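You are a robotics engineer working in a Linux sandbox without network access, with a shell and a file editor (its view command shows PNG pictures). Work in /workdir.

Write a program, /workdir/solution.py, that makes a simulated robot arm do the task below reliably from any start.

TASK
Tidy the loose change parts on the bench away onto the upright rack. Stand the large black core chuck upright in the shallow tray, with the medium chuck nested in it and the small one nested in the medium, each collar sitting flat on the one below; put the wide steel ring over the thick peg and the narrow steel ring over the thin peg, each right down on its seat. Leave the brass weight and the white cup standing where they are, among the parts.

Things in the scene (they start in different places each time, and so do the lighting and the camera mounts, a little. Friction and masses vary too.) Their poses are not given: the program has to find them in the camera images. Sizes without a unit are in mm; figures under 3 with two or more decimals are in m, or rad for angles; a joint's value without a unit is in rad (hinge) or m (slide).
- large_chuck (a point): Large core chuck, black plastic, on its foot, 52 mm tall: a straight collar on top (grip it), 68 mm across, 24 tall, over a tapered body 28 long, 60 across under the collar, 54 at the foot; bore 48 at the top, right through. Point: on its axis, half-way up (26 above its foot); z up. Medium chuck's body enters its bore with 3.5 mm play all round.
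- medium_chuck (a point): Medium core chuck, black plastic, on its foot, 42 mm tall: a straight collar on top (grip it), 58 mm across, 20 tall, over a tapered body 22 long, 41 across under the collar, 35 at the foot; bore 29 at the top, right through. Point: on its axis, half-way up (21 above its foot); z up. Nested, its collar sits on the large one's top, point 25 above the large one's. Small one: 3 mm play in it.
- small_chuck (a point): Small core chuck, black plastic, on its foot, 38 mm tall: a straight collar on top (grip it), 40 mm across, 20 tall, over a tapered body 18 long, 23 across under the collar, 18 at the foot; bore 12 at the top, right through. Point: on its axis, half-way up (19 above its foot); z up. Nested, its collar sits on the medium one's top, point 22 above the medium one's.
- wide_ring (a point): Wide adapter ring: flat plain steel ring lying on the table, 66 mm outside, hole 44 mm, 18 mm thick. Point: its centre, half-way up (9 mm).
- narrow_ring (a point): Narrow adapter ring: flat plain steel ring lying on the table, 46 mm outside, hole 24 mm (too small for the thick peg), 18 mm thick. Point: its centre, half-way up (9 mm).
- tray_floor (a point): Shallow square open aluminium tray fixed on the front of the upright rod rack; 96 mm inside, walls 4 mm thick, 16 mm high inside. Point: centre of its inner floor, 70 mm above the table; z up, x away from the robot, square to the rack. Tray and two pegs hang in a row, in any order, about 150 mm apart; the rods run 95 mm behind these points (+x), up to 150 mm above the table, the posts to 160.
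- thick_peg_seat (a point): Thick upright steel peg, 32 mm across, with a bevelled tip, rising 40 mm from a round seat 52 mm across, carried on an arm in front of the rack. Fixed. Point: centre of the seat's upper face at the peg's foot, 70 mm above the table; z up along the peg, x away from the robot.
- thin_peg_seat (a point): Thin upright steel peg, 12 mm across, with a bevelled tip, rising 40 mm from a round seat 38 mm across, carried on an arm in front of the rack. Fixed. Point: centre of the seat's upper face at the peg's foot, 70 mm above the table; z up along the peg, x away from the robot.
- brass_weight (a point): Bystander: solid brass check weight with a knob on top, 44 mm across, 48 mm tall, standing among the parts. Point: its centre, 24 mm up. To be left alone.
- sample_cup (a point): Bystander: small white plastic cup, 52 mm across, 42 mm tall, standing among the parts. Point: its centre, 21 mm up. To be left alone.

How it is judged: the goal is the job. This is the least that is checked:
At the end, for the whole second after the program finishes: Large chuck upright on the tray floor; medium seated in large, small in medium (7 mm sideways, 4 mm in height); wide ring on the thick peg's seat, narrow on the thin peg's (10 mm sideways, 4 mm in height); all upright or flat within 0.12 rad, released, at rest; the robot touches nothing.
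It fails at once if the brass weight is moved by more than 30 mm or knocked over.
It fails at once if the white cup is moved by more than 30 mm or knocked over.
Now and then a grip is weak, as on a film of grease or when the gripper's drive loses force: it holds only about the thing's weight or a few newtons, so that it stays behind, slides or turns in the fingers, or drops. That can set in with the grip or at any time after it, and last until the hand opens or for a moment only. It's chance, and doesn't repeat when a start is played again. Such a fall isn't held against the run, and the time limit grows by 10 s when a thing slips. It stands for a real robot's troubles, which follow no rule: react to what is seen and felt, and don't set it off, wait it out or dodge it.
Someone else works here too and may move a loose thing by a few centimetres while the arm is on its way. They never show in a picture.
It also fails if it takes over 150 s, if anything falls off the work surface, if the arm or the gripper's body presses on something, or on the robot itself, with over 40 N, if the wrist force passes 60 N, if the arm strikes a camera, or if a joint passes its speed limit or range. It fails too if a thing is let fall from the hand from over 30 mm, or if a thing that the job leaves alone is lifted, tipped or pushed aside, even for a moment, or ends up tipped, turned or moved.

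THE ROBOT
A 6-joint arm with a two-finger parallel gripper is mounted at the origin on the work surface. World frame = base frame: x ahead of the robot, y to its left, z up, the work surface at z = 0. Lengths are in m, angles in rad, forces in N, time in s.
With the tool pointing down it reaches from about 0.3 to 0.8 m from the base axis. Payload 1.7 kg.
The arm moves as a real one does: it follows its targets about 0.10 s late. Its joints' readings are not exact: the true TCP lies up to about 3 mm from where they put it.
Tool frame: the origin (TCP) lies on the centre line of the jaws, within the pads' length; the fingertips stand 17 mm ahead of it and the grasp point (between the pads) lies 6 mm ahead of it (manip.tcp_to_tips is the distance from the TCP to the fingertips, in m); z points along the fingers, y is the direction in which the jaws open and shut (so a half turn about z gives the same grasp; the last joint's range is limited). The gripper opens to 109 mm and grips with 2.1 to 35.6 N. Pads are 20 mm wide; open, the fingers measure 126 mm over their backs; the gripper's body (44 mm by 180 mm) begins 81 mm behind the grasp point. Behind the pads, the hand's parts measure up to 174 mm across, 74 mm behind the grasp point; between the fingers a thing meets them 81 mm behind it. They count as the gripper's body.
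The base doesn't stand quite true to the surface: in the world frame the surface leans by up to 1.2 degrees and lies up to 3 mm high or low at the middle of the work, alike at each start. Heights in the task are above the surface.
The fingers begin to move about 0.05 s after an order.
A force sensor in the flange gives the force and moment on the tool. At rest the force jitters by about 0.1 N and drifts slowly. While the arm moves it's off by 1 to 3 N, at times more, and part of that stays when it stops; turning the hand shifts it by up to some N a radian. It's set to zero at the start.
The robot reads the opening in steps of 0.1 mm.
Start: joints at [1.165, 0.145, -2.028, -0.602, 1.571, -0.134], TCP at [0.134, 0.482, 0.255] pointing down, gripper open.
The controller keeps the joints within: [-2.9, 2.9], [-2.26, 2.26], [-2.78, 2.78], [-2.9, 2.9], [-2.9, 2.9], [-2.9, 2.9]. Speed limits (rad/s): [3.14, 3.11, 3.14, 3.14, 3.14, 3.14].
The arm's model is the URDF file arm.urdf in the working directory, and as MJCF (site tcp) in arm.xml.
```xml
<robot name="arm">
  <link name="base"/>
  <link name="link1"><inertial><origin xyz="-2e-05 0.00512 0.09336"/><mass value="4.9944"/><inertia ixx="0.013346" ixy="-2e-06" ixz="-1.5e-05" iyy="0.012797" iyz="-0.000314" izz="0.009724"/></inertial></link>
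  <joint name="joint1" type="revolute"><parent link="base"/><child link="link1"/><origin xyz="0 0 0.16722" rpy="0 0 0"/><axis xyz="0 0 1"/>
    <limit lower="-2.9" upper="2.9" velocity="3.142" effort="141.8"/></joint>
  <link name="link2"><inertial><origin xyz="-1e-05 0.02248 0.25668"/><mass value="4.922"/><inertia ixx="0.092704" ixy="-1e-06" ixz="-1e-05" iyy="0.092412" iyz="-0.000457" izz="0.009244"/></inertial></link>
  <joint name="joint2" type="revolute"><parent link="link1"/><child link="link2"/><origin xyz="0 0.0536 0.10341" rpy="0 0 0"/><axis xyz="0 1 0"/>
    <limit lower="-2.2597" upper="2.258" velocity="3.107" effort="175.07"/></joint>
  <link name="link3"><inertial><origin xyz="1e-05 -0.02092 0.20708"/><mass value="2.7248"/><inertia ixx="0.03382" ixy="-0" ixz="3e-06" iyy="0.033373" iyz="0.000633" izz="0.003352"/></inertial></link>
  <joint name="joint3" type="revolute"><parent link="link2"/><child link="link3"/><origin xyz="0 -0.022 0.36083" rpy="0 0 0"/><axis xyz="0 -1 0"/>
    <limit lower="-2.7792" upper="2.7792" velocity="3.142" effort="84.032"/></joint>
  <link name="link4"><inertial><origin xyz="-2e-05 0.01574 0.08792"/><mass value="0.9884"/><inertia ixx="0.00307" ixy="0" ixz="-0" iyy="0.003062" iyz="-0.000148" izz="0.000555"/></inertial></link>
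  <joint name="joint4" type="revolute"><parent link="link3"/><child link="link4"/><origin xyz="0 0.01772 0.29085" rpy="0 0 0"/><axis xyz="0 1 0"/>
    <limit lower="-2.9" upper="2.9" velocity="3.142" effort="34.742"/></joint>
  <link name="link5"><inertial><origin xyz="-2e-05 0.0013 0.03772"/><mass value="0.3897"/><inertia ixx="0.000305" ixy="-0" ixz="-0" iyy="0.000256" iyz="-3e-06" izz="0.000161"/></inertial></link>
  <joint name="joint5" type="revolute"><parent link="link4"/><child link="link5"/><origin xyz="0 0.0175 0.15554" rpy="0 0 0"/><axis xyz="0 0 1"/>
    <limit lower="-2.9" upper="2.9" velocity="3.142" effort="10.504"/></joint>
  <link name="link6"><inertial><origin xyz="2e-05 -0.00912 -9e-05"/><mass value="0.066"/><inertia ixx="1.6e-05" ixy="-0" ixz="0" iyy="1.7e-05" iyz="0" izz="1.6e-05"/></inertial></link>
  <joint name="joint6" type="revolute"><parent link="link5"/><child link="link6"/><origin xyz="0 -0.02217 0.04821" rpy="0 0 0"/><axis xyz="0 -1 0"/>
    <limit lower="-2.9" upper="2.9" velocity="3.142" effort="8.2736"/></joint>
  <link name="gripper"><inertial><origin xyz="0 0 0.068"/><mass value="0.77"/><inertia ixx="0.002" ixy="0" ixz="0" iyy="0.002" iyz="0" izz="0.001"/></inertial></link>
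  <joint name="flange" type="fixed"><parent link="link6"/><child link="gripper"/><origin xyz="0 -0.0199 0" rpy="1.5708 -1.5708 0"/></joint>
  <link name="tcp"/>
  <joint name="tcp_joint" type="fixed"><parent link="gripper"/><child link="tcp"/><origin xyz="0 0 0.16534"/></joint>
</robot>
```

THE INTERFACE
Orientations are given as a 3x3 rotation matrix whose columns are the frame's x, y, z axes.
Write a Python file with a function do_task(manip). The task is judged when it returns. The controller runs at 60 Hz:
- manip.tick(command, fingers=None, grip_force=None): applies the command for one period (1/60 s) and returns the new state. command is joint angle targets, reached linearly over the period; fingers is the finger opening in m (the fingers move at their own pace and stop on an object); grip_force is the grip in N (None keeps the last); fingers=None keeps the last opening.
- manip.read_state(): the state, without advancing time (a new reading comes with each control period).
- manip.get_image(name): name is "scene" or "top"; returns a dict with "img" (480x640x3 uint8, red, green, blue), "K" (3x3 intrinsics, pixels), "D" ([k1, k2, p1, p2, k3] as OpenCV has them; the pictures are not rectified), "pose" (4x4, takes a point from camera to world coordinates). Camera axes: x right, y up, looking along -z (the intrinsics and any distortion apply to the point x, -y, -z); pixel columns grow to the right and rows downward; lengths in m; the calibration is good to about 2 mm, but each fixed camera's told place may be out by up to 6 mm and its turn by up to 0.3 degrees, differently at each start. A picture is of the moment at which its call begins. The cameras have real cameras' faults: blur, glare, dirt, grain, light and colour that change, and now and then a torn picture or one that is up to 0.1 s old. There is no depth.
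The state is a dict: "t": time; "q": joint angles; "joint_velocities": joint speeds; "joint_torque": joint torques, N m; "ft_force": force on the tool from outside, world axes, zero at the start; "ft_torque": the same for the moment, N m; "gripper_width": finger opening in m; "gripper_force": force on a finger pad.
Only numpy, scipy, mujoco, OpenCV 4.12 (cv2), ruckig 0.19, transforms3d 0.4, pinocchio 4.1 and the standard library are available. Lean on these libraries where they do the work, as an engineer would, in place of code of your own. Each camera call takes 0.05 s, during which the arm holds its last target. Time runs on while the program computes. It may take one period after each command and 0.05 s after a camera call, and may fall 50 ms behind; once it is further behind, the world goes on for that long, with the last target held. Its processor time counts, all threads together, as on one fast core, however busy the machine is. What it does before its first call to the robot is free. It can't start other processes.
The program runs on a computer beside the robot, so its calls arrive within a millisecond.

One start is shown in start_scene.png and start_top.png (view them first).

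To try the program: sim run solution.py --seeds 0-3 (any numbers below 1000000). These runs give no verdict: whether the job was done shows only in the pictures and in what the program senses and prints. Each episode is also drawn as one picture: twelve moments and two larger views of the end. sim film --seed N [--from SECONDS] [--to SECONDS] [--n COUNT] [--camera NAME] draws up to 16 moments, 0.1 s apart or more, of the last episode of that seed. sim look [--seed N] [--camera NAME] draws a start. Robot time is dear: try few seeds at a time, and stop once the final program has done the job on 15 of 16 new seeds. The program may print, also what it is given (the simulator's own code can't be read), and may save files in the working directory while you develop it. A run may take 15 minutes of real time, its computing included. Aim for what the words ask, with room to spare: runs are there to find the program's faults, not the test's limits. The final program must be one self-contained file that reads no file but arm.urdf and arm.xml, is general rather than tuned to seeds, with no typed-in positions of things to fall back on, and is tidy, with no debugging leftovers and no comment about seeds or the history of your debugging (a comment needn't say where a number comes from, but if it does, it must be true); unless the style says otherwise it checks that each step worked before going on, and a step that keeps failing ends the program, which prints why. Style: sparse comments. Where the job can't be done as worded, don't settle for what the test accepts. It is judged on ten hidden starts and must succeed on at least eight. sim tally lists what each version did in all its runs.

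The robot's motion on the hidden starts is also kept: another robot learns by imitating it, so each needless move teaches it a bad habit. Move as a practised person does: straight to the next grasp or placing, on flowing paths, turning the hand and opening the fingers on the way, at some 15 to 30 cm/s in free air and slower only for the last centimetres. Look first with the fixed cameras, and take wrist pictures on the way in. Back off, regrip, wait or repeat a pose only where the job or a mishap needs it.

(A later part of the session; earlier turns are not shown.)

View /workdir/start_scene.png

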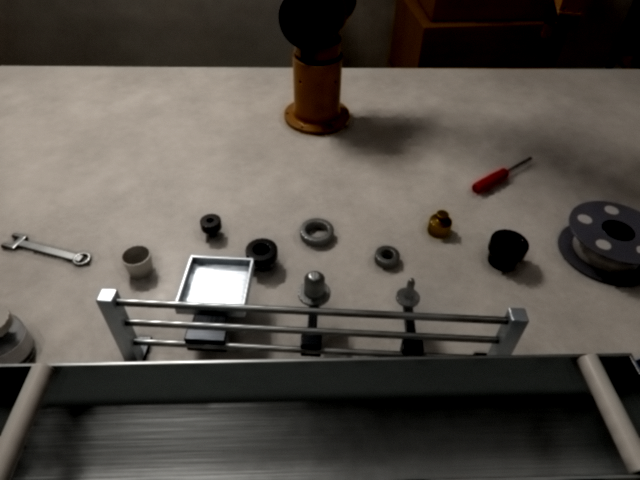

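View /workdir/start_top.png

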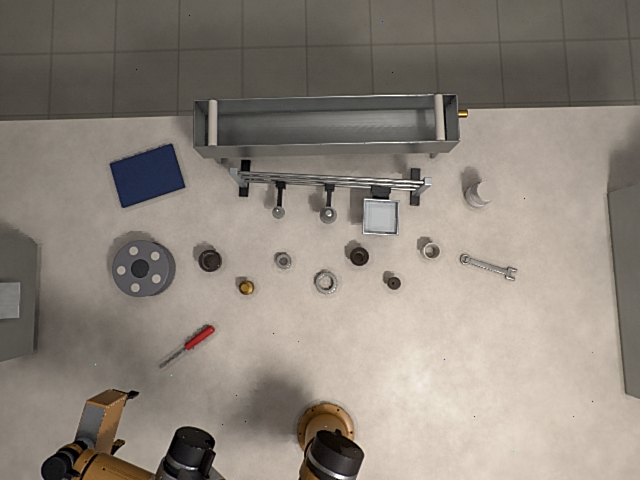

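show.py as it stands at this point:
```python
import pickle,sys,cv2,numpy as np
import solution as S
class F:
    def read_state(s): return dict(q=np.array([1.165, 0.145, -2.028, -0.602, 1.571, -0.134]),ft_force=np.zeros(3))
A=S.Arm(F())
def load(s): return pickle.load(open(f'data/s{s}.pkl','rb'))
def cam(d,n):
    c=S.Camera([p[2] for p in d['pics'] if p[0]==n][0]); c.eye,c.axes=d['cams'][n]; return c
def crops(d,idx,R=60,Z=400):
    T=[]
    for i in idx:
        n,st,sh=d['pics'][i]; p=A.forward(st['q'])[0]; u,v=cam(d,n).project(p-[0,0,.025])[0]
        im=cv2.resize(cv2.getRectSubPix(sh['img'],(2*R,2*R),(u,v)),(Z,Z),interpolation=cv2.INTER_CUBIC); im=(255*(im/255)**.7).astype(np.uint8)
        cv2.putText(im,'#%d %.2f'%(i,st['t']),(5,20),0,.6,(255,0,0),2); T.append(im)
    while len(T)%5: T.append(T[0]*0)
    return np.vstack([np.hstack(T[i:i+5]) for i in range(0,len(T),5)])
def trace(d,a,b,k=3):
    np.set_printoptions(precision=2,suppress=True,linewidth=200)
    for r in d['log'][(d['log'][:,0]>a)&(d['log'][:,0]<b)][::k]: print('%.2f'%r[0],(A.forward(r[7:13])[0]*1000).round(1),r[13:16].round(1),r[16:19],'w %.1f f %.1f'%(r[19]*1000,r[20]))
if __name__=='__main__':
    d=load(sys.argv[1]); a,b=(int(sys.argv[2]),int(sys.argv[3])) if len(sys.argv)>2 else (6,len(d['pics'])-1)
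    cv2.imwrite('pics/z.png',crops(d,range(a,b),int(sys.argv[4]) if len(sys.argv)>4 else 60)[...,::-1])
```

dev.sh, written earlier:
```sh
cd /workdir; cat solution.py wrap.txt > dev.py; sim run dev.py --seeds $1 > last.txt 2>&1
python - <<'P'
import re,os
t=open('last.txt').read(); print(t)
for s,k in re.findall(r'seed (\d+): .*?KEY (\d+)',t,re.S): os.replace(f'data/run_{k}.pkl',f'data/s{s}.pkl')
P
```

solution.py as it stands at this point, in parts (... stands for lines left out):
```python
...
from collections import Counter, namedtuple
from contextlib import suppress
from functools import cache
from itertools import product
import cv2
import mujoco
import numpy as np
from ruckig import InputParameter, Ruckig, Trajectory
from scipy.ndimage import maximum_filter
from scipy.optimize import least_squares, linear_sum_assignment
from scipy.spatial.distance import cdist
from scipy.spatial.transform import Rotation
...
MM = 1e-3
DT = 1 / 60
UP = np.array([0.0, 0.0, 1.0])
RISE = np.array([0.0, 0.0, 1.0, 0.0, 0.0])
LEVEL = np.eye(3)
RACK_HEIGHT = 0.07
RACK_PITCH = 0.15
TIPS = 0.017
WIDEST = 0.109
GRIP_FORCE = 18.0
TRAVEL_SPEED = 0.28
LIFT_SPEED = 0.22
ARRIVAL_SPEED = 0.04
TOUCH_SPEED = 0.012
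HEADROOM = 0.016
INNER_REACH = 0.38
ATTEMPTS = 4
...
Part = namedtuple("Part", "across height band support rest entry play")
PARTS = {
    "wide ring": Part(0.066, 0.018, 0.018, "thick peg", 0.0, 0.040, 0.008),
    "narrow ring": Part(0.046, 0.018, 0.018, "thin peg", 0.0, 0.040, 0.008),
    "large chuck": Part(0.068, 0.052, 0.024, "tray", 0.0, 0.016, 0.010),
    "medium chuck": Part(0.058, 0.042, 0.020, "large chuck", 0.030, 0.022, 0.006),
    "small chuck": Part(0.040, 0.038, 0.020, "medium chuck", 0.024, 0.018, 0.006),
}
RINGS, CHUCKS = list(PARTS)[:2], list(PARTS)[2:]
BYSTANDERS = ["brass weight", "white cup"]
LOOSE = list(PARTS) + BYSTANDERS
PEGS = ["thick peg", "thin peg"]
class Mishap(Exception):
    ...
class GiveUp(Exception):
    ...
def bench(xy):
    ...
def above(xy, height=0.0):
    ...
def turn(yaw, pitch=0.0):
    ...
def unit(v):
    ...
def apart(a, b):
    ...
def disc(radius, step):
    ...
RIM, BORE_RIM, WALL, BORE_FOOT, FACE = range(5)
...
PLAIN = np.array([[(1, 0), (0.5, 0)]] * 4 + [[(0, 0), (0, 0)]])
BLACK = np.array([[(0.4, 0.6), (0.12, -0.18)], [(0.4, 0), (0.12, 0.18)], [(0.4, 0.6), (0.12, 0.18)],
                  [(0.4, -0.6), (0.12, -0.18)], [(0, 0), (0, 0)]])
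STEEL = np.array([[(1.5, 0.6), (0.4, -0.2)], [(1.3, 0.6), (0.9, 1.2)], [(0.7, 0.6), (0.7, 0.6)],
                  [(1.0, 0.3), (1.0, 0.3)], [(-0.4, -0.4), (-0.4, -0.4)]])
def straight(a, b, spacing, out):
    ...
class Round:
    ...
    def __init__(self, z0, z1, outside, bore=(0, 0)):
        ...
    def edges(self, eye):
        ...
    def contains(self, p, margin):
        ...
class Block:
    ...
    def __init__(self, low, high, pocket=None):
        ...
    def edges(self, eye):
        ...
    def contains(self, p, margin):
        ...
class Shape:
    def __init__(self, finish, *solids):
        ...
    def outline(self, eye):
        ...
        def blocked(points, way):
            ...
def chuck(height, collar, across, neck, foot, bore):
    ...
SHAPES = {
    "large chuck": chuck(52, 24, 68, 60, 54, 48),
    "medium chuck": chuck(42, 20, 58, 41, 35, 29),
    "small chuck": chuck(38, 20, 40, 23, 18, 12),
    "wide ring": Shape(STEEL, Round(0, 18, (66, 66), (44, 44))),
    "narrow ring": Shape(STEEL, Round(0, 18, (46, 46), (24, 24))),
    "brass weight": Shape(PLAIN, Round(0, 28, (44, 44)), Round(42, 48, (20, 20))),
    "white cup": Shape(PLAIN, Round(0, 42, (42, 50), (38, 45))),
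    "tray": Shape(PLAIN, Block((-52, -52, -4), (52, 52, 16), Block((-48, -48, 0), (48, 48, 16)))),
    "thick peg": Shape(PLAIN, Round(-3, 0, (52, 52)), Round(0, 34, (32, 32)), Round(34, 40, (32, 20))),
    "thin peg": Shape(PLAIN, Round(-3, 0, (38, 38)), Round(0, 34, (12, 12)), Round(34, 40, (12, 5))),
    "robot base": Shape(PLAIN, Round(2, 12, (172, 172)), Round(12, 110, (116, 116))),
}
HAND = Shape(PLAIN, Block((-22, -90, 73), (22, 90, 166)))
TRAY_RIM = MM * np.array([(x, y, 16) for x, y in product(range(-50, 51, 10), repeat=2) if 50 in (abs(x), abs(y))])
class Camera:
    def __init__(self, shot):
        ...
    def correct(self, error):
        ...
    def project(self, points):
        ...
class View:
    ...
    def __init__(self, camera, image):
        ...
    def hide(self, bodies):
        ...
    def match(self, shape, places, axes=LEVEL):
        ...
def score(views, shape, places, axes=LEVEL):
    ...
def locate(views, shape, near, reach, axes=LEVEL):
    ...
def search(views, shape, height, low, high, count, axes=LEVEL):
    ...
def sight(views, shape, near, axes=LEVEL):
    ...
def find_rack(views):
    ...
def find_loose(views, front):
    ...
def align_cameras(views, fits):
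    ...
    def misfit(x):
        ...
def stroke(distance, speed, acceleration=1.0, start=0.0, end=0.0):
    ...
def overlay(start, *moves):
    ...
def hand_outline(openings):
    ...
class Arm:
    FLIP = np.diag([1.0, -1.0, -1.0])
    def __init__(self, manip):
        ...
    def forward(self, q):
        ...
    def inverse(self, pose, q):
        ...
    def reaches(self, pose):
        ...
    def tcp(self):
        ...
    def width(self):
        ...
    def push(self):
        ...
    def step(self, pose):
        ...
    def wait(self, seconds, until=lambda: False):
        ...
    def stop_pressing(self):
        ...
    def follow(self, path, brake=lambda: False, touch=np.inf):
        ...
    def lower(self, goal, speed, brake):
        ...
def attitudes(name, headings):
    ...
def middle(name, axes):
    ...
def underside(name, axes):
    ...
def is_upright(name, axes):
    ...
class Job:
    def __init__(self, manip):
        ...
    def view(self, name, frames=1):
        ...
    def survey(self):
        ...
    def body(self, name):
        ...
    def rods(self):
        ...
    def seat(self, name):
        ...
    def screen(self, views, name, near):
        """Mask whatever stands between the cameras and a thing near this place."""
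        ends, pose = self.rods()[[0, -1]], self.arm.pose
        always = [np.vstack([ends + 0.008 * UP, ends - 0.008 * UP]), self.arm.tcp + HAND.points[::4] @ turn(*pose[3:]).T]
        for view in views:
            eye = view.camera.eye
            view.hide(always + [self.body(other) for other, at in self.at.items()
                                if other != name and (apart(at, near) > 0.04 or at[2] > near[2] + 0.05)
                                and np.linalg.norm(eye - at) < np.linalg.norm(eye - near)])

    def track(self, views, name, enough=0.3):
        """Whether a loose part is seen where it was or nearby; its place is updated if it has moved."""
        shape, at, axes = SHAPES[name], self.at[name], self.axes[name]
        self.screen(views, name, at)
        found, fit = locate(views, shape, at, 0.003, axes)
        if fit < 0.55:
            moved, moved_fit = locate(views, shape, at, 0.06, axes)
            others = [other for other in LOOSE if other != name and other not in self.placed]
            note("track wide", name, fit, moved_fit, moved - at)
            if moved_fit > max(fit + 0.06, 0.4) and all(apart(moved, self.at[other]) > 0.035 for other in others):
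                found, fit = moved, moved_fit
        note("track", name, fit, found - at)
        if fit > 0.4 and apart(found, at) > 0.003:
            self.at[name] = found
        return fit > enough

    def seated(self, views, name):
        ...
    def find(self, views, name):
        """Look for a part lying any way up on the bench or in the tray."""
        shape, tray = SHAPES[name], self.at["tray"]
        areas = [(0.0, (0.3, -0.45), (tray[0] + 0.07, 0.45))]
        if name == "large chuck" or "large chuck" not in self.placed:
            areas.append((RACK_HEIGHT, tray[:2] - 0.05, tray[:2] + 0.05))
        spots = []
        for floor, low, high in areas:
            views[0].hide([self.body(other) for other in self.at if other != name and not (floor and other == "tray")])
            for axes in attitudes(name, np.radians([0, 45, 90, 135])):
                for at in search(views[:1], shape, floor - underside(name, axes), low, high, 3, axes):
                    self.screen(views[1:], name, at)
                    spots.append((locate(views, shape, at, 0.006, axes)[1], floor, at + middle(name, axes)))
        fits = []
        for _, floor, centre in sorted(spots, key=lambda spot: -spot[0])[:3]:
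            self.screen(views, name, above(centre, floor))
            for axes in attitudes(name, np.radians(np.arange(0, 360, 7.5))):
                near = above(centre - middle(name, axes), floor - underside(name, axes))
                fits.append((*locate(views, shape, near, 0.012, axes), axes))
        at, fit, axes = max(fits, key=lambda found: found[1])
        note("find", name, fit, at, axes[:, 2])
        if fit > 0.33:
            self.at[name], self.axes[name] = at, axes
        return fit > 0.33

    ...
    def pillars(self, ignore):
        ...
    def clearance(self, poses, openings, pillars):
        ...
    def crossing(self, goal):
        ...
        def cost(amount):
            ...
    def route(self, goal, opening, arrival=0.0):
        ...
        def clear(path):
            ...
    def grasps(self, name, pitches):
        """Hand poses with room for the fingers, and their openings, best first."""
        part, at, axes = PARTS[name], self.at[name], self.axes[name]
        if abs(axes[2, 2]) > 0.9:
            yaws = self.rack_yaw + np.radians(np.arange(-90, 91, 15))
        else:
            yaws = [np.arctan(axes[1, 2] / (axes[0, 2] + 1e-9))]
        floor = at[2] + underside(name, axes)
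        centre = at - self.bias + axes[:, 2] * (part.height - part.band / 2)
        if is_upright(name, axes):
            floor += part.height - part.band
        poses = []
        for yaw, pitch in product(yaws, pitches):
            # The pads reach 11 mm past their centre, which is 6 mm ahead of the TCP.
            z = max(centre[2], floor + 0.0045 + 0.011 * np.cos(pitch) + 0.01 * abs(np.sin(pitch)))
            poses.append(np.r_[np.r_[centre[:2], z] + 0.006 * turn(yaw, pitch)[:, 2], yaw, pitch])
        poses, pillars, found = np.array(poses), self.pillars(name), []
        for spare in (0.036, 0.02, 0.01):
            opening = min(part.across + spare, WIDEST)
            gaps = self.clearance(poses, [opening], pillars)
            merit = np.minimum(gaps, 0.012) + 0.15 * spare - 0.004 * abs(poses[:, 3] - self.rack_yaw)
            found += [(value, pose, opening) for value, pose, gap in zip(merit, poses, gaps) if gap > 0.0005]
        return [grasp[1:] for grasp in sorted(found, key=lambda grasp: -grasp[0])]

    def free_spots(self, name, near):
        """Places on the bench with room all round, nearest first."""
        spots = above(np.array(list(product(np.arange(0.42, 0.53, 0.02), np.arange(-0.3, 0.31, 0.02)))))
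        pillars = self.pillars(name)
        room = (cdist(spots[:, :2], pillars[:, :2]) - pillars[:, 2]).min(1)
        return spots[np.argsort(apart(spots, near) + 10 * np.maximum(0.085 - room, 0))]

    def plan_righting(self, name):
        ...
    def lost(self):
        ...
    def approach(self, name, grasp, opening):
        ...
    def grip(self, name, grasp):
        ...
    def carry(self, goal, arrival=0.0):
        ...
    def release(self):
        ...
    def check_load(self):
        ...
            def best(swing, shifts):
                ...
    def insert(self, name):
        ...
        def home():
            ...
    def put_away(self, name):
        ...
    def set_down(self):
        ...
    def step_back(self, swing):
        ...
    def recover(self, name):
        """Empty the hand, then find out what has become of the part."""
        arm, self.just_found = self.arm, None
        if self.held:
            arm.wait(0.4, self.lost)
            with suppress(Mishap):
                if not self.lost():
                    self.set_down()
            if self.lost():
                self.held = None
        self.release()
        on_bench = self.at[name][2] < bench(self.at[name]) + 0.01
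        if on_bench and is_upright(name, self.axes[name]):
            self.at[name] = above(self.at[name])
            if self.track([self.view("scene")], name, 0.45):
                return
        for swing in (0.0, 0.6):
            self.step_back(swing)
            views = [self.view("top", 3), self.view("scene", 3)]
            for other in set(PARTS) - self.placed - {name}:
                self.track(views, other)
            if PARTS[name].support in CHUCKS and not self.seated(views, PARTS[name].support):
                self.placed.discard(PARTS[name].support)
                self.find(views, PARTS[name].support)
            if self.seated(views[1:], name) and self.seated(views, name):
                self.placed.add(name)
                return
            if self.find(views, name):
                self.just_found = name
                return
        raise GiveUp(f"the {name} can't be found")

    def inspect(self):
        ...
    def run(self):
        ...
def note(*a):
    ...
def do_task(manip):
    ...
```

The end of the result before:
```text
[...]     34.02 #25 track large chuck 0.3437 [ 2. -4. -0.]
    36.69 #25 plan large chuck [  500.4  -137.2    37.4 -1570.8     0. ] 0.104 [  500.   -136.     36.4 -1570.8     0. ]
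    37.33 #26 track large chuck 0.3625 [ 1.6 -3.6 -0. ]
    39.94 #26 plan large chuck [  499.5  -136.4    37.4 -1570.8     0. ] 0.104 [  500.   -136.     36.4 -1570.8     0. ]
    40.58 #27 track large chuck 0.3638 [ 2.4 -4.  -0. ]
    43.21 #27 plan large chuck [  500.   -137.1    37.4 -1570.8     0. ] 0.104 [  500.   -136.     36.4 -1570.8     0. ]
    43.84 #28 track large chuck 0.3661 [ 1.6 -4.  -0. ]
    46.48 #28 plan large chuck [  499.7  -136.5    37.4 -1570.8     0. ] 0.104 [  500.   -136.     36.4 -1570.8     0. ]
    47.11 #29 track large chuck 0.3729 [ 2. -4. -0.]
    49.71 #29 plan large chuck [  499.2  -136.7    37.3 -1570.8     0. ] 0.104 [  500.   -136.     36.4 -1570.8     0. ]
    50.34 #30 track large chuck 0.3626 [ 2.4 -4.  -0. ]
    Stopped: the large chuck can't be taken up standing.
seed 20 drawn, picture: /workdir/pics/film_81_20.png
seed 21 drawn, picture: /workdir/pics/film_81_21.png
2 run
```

```bash
cd /workdir; python - <<'E'
from show import *
a=crops(load(20),[21,27,28,29,30],90); b=crops(load(21),[15,21,22,23,25],90)
cv2.imwrite('pics/z.png',np.vstack([a,b])[...,::-1])
E
```

View /workdir/pics/z.png

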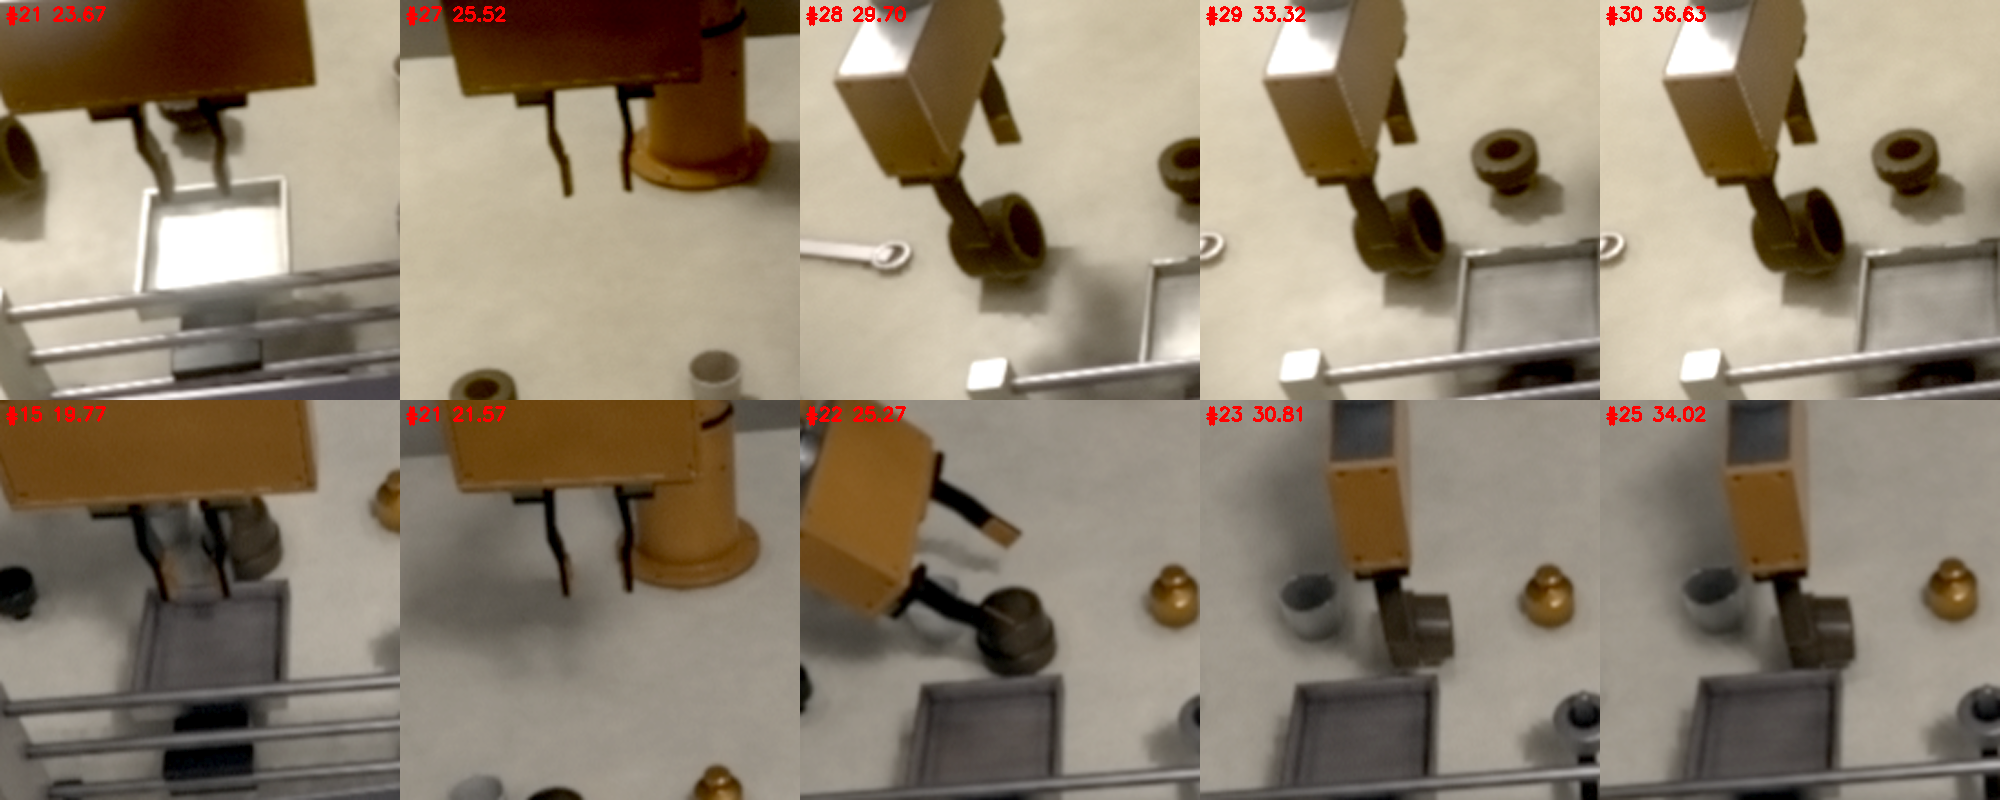

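```bash
cd /workdir; cat > ed.py <<'E'
s=open('solution.py').read()
def rep(a,b):
    global s
    assert s.count(a)==1,a
    s=s.replace(a,b)
def between(a,b,new):
    global s
    i=s.index(a); j=s.index(b,i); s=s[:i]+new+s[j:]
def save(): open('solution.py','w').write(s)
E
python - <<'E'
from ed import *
rep("np.arange(0.42, 0.53, 0.02), np.arange(-0.3, 0.31, 0.02)","(0.4, 0.42, 0.44), np.arange(-0.26, 0.27, 0.02)")
rep('"""Places on the bench with room all round, nearest first."""','"""Places well in front of the rack with room all round, nearest first."""')
rep("if gap > 0.0005]","if gap > 0.002]")
between("        ends, pose = self.rods()","        for view in views:",'''        arm, ends = self.arm, self.rods()[[0, -1]]
        finger = np.array(list(product((-0.01, 0.01), arm.width / 2 + np.array([0.002, 0.009]), (-TIPS, 0.07))))
        always = [arm.tcp + points @ turn(*arm.pose[3:]).T for points in (HAND.points, finger, finger * [1, -1, 1])]
        always.append(np.vstack([ends + 0.008 * UP, ends - 0.008 * UP]))
''')
between("        on_bench = ","        for swing in (0.0, 0.6)",'''        if self.at[name][2] < bench(self.at[name]) + 0.01 and is_upright(name, self.axes[name]):
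            views = [self.view("scene")]
            self.screen(views, name, self.at[name])
            found, fit = locate(views, SHAPES[name], above(self.at[name]), 0.015)
            note("left", fit, found - self.at[name])
            if fit > (0.42 if name in RINGS else 0.52):
                self.at[name] = found
                return
''')
rep("def track(self, views, name, enough=0.3):","def track(self, views, name):")
rep("return fit > enough","return fit > 0.3")
save()
E
bash dev.sh 20-21 "[('large chuck',0.7,'open',0.15),('small chuck',0.7,'open',0.15)]" | grep -v -e KEY -e "track wide" -e gripped | cut -c1-250
```

```text
seed 20: ran (70.68 s, 8.05 s of it while the program computed)
  peaks (forces smoothed over 0.04 s; joint_speed as a share of its limit): {'wrist_N': 38.45, 'joint_speed': 0.57}; upsets: ['chuck_large was moved 26 mm at 8.7 s']
  printed:
    0.00 #5 survey [0.52, 0.53, 0.58, 0.35, 0.59, 0.62, 0.66, 0.68, 0.69, 0.57]
    0.00 #5 plan narrow ring [528.3 106.7  19.5  28.7   0. ] 0.082 None
    4.08 #6 track narrow ring 0.4948 [ 0.8  0.  -0. ]
    6.26 #7 hover 0.6142 [-2.  0.  0.] 0.4279 [-2.  -0.1 -0. ] 0.4476 0.0 [-2.  -0.1 -0. ]
    7.67 #7 touch -0.0001 0.046
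    7.83 #8 seated narrow ring 0.5321 [ 1.2 -0.4 -0. ]
    7.83 #8 plan wide ring [ 529.4 -126.9   17.7   28.7    0. ] 0.102 None
    11.84 #10 hover 0.4988 [-2.4  0.8  0. ] 0.3916 [0. 0. 0.] 0.4089 0.0 [-0. -0. -0.]
    13.26 #10 touch -0.0001 0.0667
    13.41 #11 seated wide ring 0.4794 [ 2.   0.4 -0. ]
    13.41 #11 track large chuck 0.7501 [-21.6  15.6   0.3]
    13.41 #11 plan large chuck [ 505.7 -314.3   44.4   28.7    0. ] 0.104 None
    15.74 #12 track large chuck 0.7431 [0. 0. 0.]
    17.38 #12 INJECT ('large chuck', 0.7, 'open', 0.15) [ 560.7 -265.4  142.8]
    Trying again: the large chuck slipped out of the fingers.
    18.31 #13 left 0.3519 [ 6.8 -2.8 -0.1]
    19.91 #19 track medium chuck 0.6588 [0. 0. 0.]
    19.91 #19 track small chuck 0.6907 [-0.8  0.4  0. ]
    19.91 #19 seated large chuck 0.0796 [10.  -4.8 -0.1]
    19.91 #19 find large chuck 0.5526 [ 510.8 -323.4   46.8] [    0.     0. -1000.]
    19.91 #19 plan large chuck [  510.9  -328.4    18.4 -1542.1   785.4] 0.104 [  400.   -122.4    36.2 -1570.8  -785.4]
    24.11 #20 track large chuck 0.5692 [-1.2 -0.4  0. ]
    28.51 #20 plan large chuck [  400.3  -137.4    36.8 -1570.8   785.4] 0.104 [  400.   -115.8    42.2 -1570.8  -785.4]
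    30.54 #21 track large chuck 0.4062 [ 2.4 -1.6 -0. ]
    34.76 #21 plan large chuck [ 400.1 -119.5   46.8   28.7    0. ] 0.104 None
    36.67 #22 track large chuck 0.6743 [-0.4 -4.  -0. ]
    39.12 #23 hover 0.5812 [-3.6 -0.4  0. ] 0.5406 [-3.  -0.1 -0. ] 0.5576 0.0 [-3.  -0.1 -0. ]
    40.19 #23 touch -0.0 0.0662
    40.34 #24 seated large chuck 0.5375 [ 0.4 -0.8 -0. ]
    40.34 #24 track medium chuck 0.0 [-2.8 -4.  -0. ]
    40.34 #24 plan medium chuck [ 437.3 -218.    39.6   28.7    0. ] 0.094 None
    41.98 #25 track medium chuck 0.723 [-0.4  0.   0. ]
    44.23 #26 hover 0.5709 [-3.6 -0.8  0. ] 0.4993 [-2.  -0.1 -0. ] 0.5399 0.0 [-2.  -0.1 -0. ]
    45.39 #26 touch -0.0001 0.0579
    45.54 #27 seated medium chuck 0.4041 [ 0.4  0.  -0. ]
    45.54 #27 track small chuck 0.7242 [-0.4  0.   0. ]
    45.54 #27 plan small chuck [436.9 207.   39.   28.7   0. ] 0.076 None
    47.73 #28 track small chuck 0.6781 [-0.4  0.   0. ]
    49.31 #28 INJECT ('small chuck', 0.7, 'open', 0.15) [483.2 125.8 138.8]
    Trying again: the small chuck slipped out of the fingers.
    50.17 #29 left 0.0042 [-11.2  -9.6   0. ]
    51.36 #35 seated medium chuck 0.3366 [-0.4  0.   0. ]
    51.36 #35 seated small chuck 0.1874 [-5.6 -1.6  0. ]
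    51.36 #35 find small chuck 0.6757 [605.4  30.8  34.9] [    0.     0. -1000.]
    51.36 #35 plan small chuck [  605.4    31.6    18.4 -1542.1     0. ] 0.076 [  440.    100.8    20.1 -1570.8     0. ]
    55.42 #36 track small chuck 0.4674 [0. 0. 0.]
    Trying again: the small chuck slipped out of the fingers.
    59.17 #42 seated medium chuck 0.3356 [-0.4  0.   0. ]
    59.17 #42 seated small chuck 0.1892 [-5.6 -1.6  0. ]
    59.17 #42 find small chuck 0.6722 [552.4  51.8  35.4] [    0.     0. -1000.]
    59.17 #42 plan small chuck [  553.6    48.5    21.  -1280.3   785.4] 0.076 [  440.2   104.6    22.  -1570.8  -785.4]
    62.29 #43 track small chuck 0.4122 [-0.4 -0.4 -0. ]
    Trying again: a finger met something on the way down to the small chuck.
    64.58 #49 seated medium chuck 0.3363 [-0.4  0.   0. ]
    64.58 #49 seated small chuck 0.1927 [-5.6 -1.6  0. ]
    64.58 #49 find small chuck 0.6742 [552.4  51.8  35.4] [    0.     0. -1000.]
    64.58 #49 plan small chuck [  553.6    48.5    21.  -1280.3   785.4] 0.076 [  440.2   104.6    22.  -1570.8  -785.4]
    67.82 #50 track small chuck 0.4169 [-0.4 -0.4 -0. ]
    Stopped: a finger met something on the way down to the small chuck, after 4 tries.
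seed 21: ran (83.13 s, 4.8 s of it while the program computed)
  peaks (forces smoothed over 0.04 s; joint_speed as a share of its limit): {'wrist_N': 9.51, 'joint_speed': 0.64}
  printed:
    0.00 #5 survey [0.46, 0.53, 0.58, 0.51, 0.57, 0.54, 0.61, 0.76, 0.61, 0.59]
    0.00 #5 plan narrow ring [442.6 234.9  21.1 -56.8   0. ] 0.082 None
    3.07 #6 track narrow ring 0.5523 [ 0.  -0.4 -0. ]
    5.63 #7 hover 0.473 [-3.6  0.8  0. ] 0.3409 [ 2.5 -0.1 -0. ] 0.3517 0.0 [-0. -0. -2.]
    6.68 #7 touch 0.004 0.0446
    Trying again: the narrow ring caught on the thin peg.
    10.40 #8 left 0.373 [ 0.8  2.  -4.1]
    11.82 #14 track medium chuck 0.5932 [0. 0. 0.]
    11.82 #14 track small chuck 0.7653 [0. 0. 0.]
    11.82 #14 track large chuck 0.59 [0. 0. 0.]
    11.82 #14 seated narrow ring 0.1987 [11.6 -7.2 -0.1]
    11.82 #14 find narrow ring 0.5311 [422.2 101.6  -1.3] [   0.    0. 1000.]
    11.82 #14 plan narrow ring [422.2 100.8  20.2 -56.8   0. ] 0.082 None
    14.28 #15 track narrow ring 0.5494 [ 0.  -0.4 -0. ]
    16.62 #16 hover 0.4705 [-3.6  1.2  0. ] 0.3577 [-2.5  0.1  0. ] 0.3681 0.0 [-3.   0.2  0. ]
    18.03 #16 touch -0.0001 0.0446
    18.18 #17 seated narrow ring 0.5389 [ 0.4 -0.4 -0. ]
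    18.18 #17 plan wide ring [535.7 115.3  19.6 -56.8   0. ] 0.102 None
    21.97 #19 hover 0.5178 [-4.  2.  0.] 0.428 [-2.5  0.1  0. ] 0.4377 0.0 [-3.   0.2  0. ]
    23.38 #19 touch -0.0001 0.0666
    23.53 #20 seated wide ring 0.4701 [0.  0.4 0. ]
    23.53 #20 track large chuck 0.6423 [ 0.4  0.  -0. ]
    23.53 #20 plan large chuck [ 516.8 -122.5   45.8  -56.8    0. ] 0.104 None
    25.28 #21 track large chuck 0.5997 [ 0.4  0.  -0. ]
    26.92 #21 INJECT ('large chuck', 0.7, 'open', 0.15) [ 538.7 -130.4  142.5]
    Trying again: the large chuck slipped out of the fingers.
    27.85 #22 left 0.0892 [ 9.6 -8.8 -0.1]
    29.40 #28 track medium chuck 0.5953 [0. 0. 0.]
    29.40 #28 track small chuck 0.7635 [0. 0. 0.]
    29.40 #28 seated large chuck 0.1641 [ 12.  -10.   -0.2]
    29.40 #28 find large chuck 0.5445 [ 485.  -142.    48.4] [    0.     0. -1000.]
    29.40 #28 plan large chuck [  484.8  -148.2    20.  -1627.6   785.4] 0.104 [  400.1  -102.4    37.5 -1570.8  -785.4]
    33.21 #29 track large chuck 0.5731 [ 0.  -0.4 -0. ]
    37.08 #29 plan large chuck [  399.8  -117.8    40.3 -1570.8   785.4] 0.104 [  400.    -95.8    43.6 -1570.8  -785.4]
    39.11 #30 track large chuck 0.4233 [ 9.2 -0.8 -0.1]
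    43.33 #30 plan large chuck [400.1 -99.4  48.7 -56.8   0. ] 0.104 None
    45.17 #31 track large chuck 0.6225 [ 1.6 -7.2 -0.1]
    47.59 #32 hover 0.4979 [-3.2 -0.4  0. ] 0.3527 [ 0.5 -0.  -0. ] 0.3736 0.0 [-0. -0. -0.]
    48.54 #32 touch 0.0017 0.0662
    48.69 #33 seated large chuck 0.3651 [ 0.  -0.4 -0. ]
    48.69 #33 track medium chuck 0.6257 [-0.8  0.8  0. ]
    48.69 #33 plan medium chuck [530.2 334.6  43.3 -56.8   0. ] 0.094 None
    51.14 #34 track medium chuck 0.5809 [-0.8  0.8  0. ]
    54.41 #35 hover 0.5243 [-2.8 -0.8  0. ] 0.3045 [ 1.  -0.1 -0. ] 0.309 0.0 [-0. -0. -0.]
    55.56 #35 touch 0.0001 0.0578
    55.71 #36 seated medium chuck 0.3319 [ 1.6  0.8 -0. ]
    55.71 #36 track small chuck 0.6798 [ 0.  -0.4 -0. ]
    55.71 #36 plan small chuck [ 517.8 -331.7   34.2  -56.8    0. ] 0.076 None
    57.49 #37 track small chuck 0.6943 [ 0.  -0.4 -0. ]
    59.06 #37 INJECT ('small chuck', 0.7, 'open', 0.15) [ 559.4 -276.   131.2]
    Trying again: the small chuck slipped out of the fingers.
    59.92 #38 left -0.0172 [  4.8 -15.6  -0.2]
    61.48 #44 seated medium chuck 0.2672 [2. 4. 0.]
    61.48 #44 seated small chuck 0.2558 [ 9.2  3.6 -0. ]
    61.48 #44 find small chuck 0.6826 [ 582.4 -370.6   31.9] [    0.     0. -1000.]
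    61.48 #44 plan small chuck [  582.2  -374.     17.5 -1627.6   785.4] 0.076 [  400.    -95.4    20.8 -1570.8  -785.4]
    64.58 #45 track small chuck 0.5711 [-0.4 -0.8 -0. ]
    68.57 #45 plan small chuck [  400.4  -112.5    20.8 -1570.8   785.4] 0.076 [  400.    -95.8    28.8 -1570.8  -785.4]
    70.57 #46 track small chuck 0.5703 [-2.8  0.4  0. ]
    74.52 #46 plan small chuck [400.3 -99.6  36.5 -56.8   0. ] 0.076 None
    76.37 #47 track small chuck 0.6938 [-0.8  1.2  0. ]
    78.72 #48 hover 0.4999 [-4.  -1.2  0. ] 0.2233 [-2.   0.1  0. ] 0.3028 0.5236 [-0. -0. -0.]
    79.85 #48 touch -0.0006 0.0391
    80.00 #49 seated small chuck 0.3336 [0.4 1.6 0. ]
    80.68 #50 seated wide ring 0.5753 [0.4 0.4 0. ]
    80.68 #50 seated narrow ring 0.655 [ 0.8  0.  -0. ]
    80.68 #50 seated small chuck 0.3502 [0.4 0.8 0. ]
    All five parts are on the rack.
seed 20 drawn, picture: /workdir/pics/film_83_20.png
seed 21 drawn, picture: /workdir/pics/film_83_21.png
2 run
```

```bash
cd /workdir; python - <<'E'
from show import *
a=crops(load(20),[36,42,43,50,51],110); b=crops(load(21),[6,7,8,48,49],50)
cv2.imwrite('pics/z.png',np.vstack([a,b])[...,::-1])
trace(load(20),55.4,57.6,4); print(); trace(load(21),3.8,6.9,6)
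L=load(20)['log']; print(L[np.argmax(np.linalg.norm(L[:,13:16],axis=1)),0])
E
```

View /workdir/pics/z.png

```text
55.41 [601.3  28.8  67. ] [ 2.2 -6.1 -1.2] [-0.05 -0.03  0.12] w 76.0 f 0.0
55.52 [602.5  29.6  61. ] [ 2.8 -6.4 -0.3] [-0.07 -0.03  0.12] w 76.0 f 0.0
55.59 [603.8  30.1  61. ] [ 2.3 -6.8  1. ] [-0.07 -0.02  0.12] w 76.0 f 0.0
55.66 [605.3  30.5  59.8] [ 2.3 -6.1  0.9] [-0.06 -0.03  0.11] w 76.0 f 0.0
55.73 [605.7  30.9  55.6] [ 2.1 -6.2  0.7] [-0.06 -0.03  0.11] w 76.0 f 0.0
55.79 [605.4  31.2  49.6] [ 3.  -6.1 -0.7] [-0.06 -0.03  0.12] w 76.0 f 0.0
55.86 [605.   31.4  43.4] [ 3.1 -6.3 -0.5] [-0.07 -0.01  0.12] w 76.0 f 0.0
55.92 [604.9  31.5  37.7] [ 2.5 -6.4 -0.4] [-0.07 -0.03  0.11] w 76.0 f 0.0
55.99 [605.   31.5  32.4] [ 2.6 -5.9 -0.7] [-0.07 -0.02  0.11] w 76.0 f 0.0
56.06 [605.2  31.6  27.4] [ 2.8 -6.6 -0.2] [-0.07 -0.04  0.11] w 76.0 f 0.0
56.12 [605.1  31.6  22.4] [ 2.9 -5.9  0.5] [-0.07 -0.02  0.11] w 76.0 f 0.0
56.19 [604.7  31.6  18.5] [ 2.5 -5.9 -0. ] [-0.06 -0.01  0.11] w 76.0 f 0.0
56.26 [604.5  31.6  17.1] [ 1.9 -6.2 -0.2] [-0.07 -0.01  0.12] w 75.4 f 0.0
56.33 [604.9  31.6  17.4] [ 2.5 -6.1  0.1] [-0.07 -0.02  0.11] w 68.6 f 0.0
56.39 [605.1  31.6  17.5] [ 2.4 -6.1  0.2] [-0.06 -0.03  0.1 ] w 59.0 f 0.0
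56.46 [605.1  31.6  17.5] [ 2.2 -6.2  0. ] [-0.06 -0.02  0.12] w 48.7 f 0.0
56.52 [605.1  31.6  17.5] [ 2.4 -6.1  0.2] [-0.07 -0.01  0.12] w 38.9 f 18.8
56.59 [605.1  31.6  17.5] [ 2.2 -6.3 -0.2] [-0.06 -0.04  0.12] w 38.9 f 18.0
56.66 [605.1  31.6  17.6] [ 2.6 -6.2 -0.3] [-0.06 -0.03  0.11] w 38.9 f 18.0
56.73 [605.9  31.6  19.5] [ 2.5 -6.2 -1.1] [-0.06 -0.    0.11] w 38.9 f 4.3
56.79 [606.3  31.9  25.2] [ 3.1 -6.4 -0.6] [-0.08 -0.09  0.12] w 38.9 f 2.3
56.86 [602.4  33.6  32.8] [ 2.9 -6.7  0.3] [-0.09  0.05  0.12] w 38.2 f 0.3
56.92 [594.3  36.8  40.5] [ 3.5 -6.1  1.5] [-0.1  -0.04  0.1 ] w 19.3 f 3.2
56.99 [582.6  41.7  46.3] [ 2.4 -5.9  0.3] [-0.07 -0.03  0.11] w 18.4 f 18.0
57.06 [571.   46.9  49.7] [ 3.  -5.3  0.3] [-0.05  0.01  0.1 ] w 18.4 f 18.0
57.12 [562.   50.8  50.3] [ 1.2 -5.4 -0.8] [-0.04  0.04  0.12] w 18.4 f 18.0
57.19 [557.5  52.7  49.9] [ 1.5 -5.7 -0.5] [-0.05  0.03  0.11] w 19.0 f 1.1
57.26 [556.5  53.   49.6] [ 2.6 -6.6 -0.4] [-0.09 -0.02  0.11] w 25.8 f 0.0
57.33 [556.6  53.   49.8] [ 2.5 -6.3 -0.3] [-0.07 -0.03  0.12] w 35.0 f 0.0
57.39 [556.4  53.   49.6] [ 2.7 -6.  -0.4] [-0.06 -0.03  0.11] w 38.8 f 0.0
57.46 [556.   53.   49.9] [ 2.5 -6.1 -0.5] [-0.06 -0.02  0.12] w 39.7 f 0.0
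57.52 [555.  53.  53.] [ 2.7 -5.4 -0.6] [-0.07 -0.04  0.12] w 39.9 f 0.0
57.59 [552.6  53.1  60.3] [ 3.2 -6.1 -1.4] [-0.07 -0.04  0.1 ] w 39.9 f 0.0

3.82 [442.3 234.4  20.1] [-0.2 -1.1  0.3] [0.03 0.01 0.03] w 59.9 f 0.0
3.92 [442.2 234.5  20.1] [ 0.8  0.5 -1.1] [ 0.37 -0.1   0.02] w 44.6 f 14.7
4.02 [442.2 234.4  20.1] [-0.1 -1.  -0.4] [ 0.05 -0.02  0.02] w 44.6 f 18.0
4.12 [443.3 234.8  22.8] [ 0.7 -1.5 -1. ] [ 0.05 -0.03  0.02] w 44.6 f 18.0
4.22 [444.4 234.   31.4] [-0.1 -0.1 -2. ] [0.08 0.05 0.02] w 44.6 f 18.0
4.32 [450.2 226.2  48.7] [-0.8  0.4 -2.1] [0.08 0.09 0.01] w 44.6 f 18.0
4.42 [464.7 211.2  71.5] [-0.2 -0.1 -1.1] [0.06 0.05 0.02] w 44.6 f 18.0
4.52 [483.2 191.2  94.6] [ 0.7 -1.  -0.7] [0.02 0.   0.01] w 44.6 f 12.1
4.62 [501.8 169.9 116.4] [-0.6 -0.3 -1. ] [0.03 0.02 0.03] w 44.6 f 18.0
4.72 [520.6 148.9 137.3] [-1.  -0.2 -1. ] [0.02 0.   0.02] w 44.6 f 18.0
4.82 [539.7 127.9 152.6] [ 0.7 -0.8 -0.3] [0.01 0.01 0.01] w 44.6 f 18.0
4.92 [558.4 106.9 160.5] [-0.7  0.3  0.7] [0.02 0.01 0.03] w 44.6 f 18.0
5.02 [576.4  85.9 161.2] [-0.3 -0.2 -0.6] [0.03 0.02 0.03] w 44.6 f 18.0
5.12 [594.3  64.8 160. ] [-0.1  0.2 -1.4] [0.01 0.02 0.01] w 44.6 f 18.0
5.22 [612.5  43.8 159.7] [-0.2 -1.2 -1.8] [0.01 0.02 0.02] w 44.6 f 18.0
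5.32 [630.   24.  159.5] [ 0.3 -0.9 -1.6] [-0.04 -0.03  0.  ] w 44.6 f 18.0
5.42 [642.9   9.2 155.8] [ 1.1 -1.1  0.5] [-0.04 -0.04  0.03] w 44.6 f 18.0
5.52 [648.2   1.7 148.4] [ 0.4 -1.  -1.4] [-0.03 -0.02  0.01] w 44.6 f 18.0
5.62 [648.3  -0.1 143.8] [ 0.1 -0.8 -1.7] [-0.    0.03  0.01] w 44.6 f 18.0
5.77 [648.9  -0.5 144.2] [ 0.4 -0.8 -1.2] [0.02 0.01 0.02] w 44.6 f 18.0
5.87 [648.8  -1.2 143.9] [ 0.2 -1.1 -0.8] [0.02 0.02 0.01] w 44.6 f 18.0
5.97 [649.1  -2.1 140.6] [-0.4 -1.8 -0.5] [0.03 0.01 0.03] w 44.6 f 18.0
6.07 [648.5  -2.5 132.6] [-0.8 -1.1 -0.8] [0.03 0.02 0.03] w 44.6 f 18.0
6.17 [647.5  -2.5 123.7] [-0.5 -0.2 -1.1] [0.03 0.   0.02] w 44.6 f 18.0
6.27 [647.4  -2.5 116.3] [-0.2 -0.8 -0.9] [0.03 0.03 0.03] w 44.6 f 18.0
6.37 [647.5  -2.5 109.6] [ 0.4 -0.9 -1.4] [0.02 0.02 0.01] w 44.6 f 18.0
6.47 [647.5  -2.6 102.8] [ 0.1 -1.3 -0.8] [0.03 0.02 0.04] w 44.6 f 18.0
6.57 [647.4  -2.6  95.9] [ 0.2 -0.6 -1.5] [ 0.   -0.    0.02] w 44.6 f 18.0
6.67 [647.5  -2.6  90.9] [-0.7 -0.3  7.1] [0.26 0.25 0.05] w 44.6 f 18.0
6.77 [648.3  -2.7  90.9] [-1.3 -0.9  6.3] [0.18 0.24 0.05] w 44.6 f 18.0
6.87 [648.2  -2.6  90.9] [-1.4 -0.7  6.3] [0.17 0.25 0.04] w 44.6 f 18.0
68.3
```

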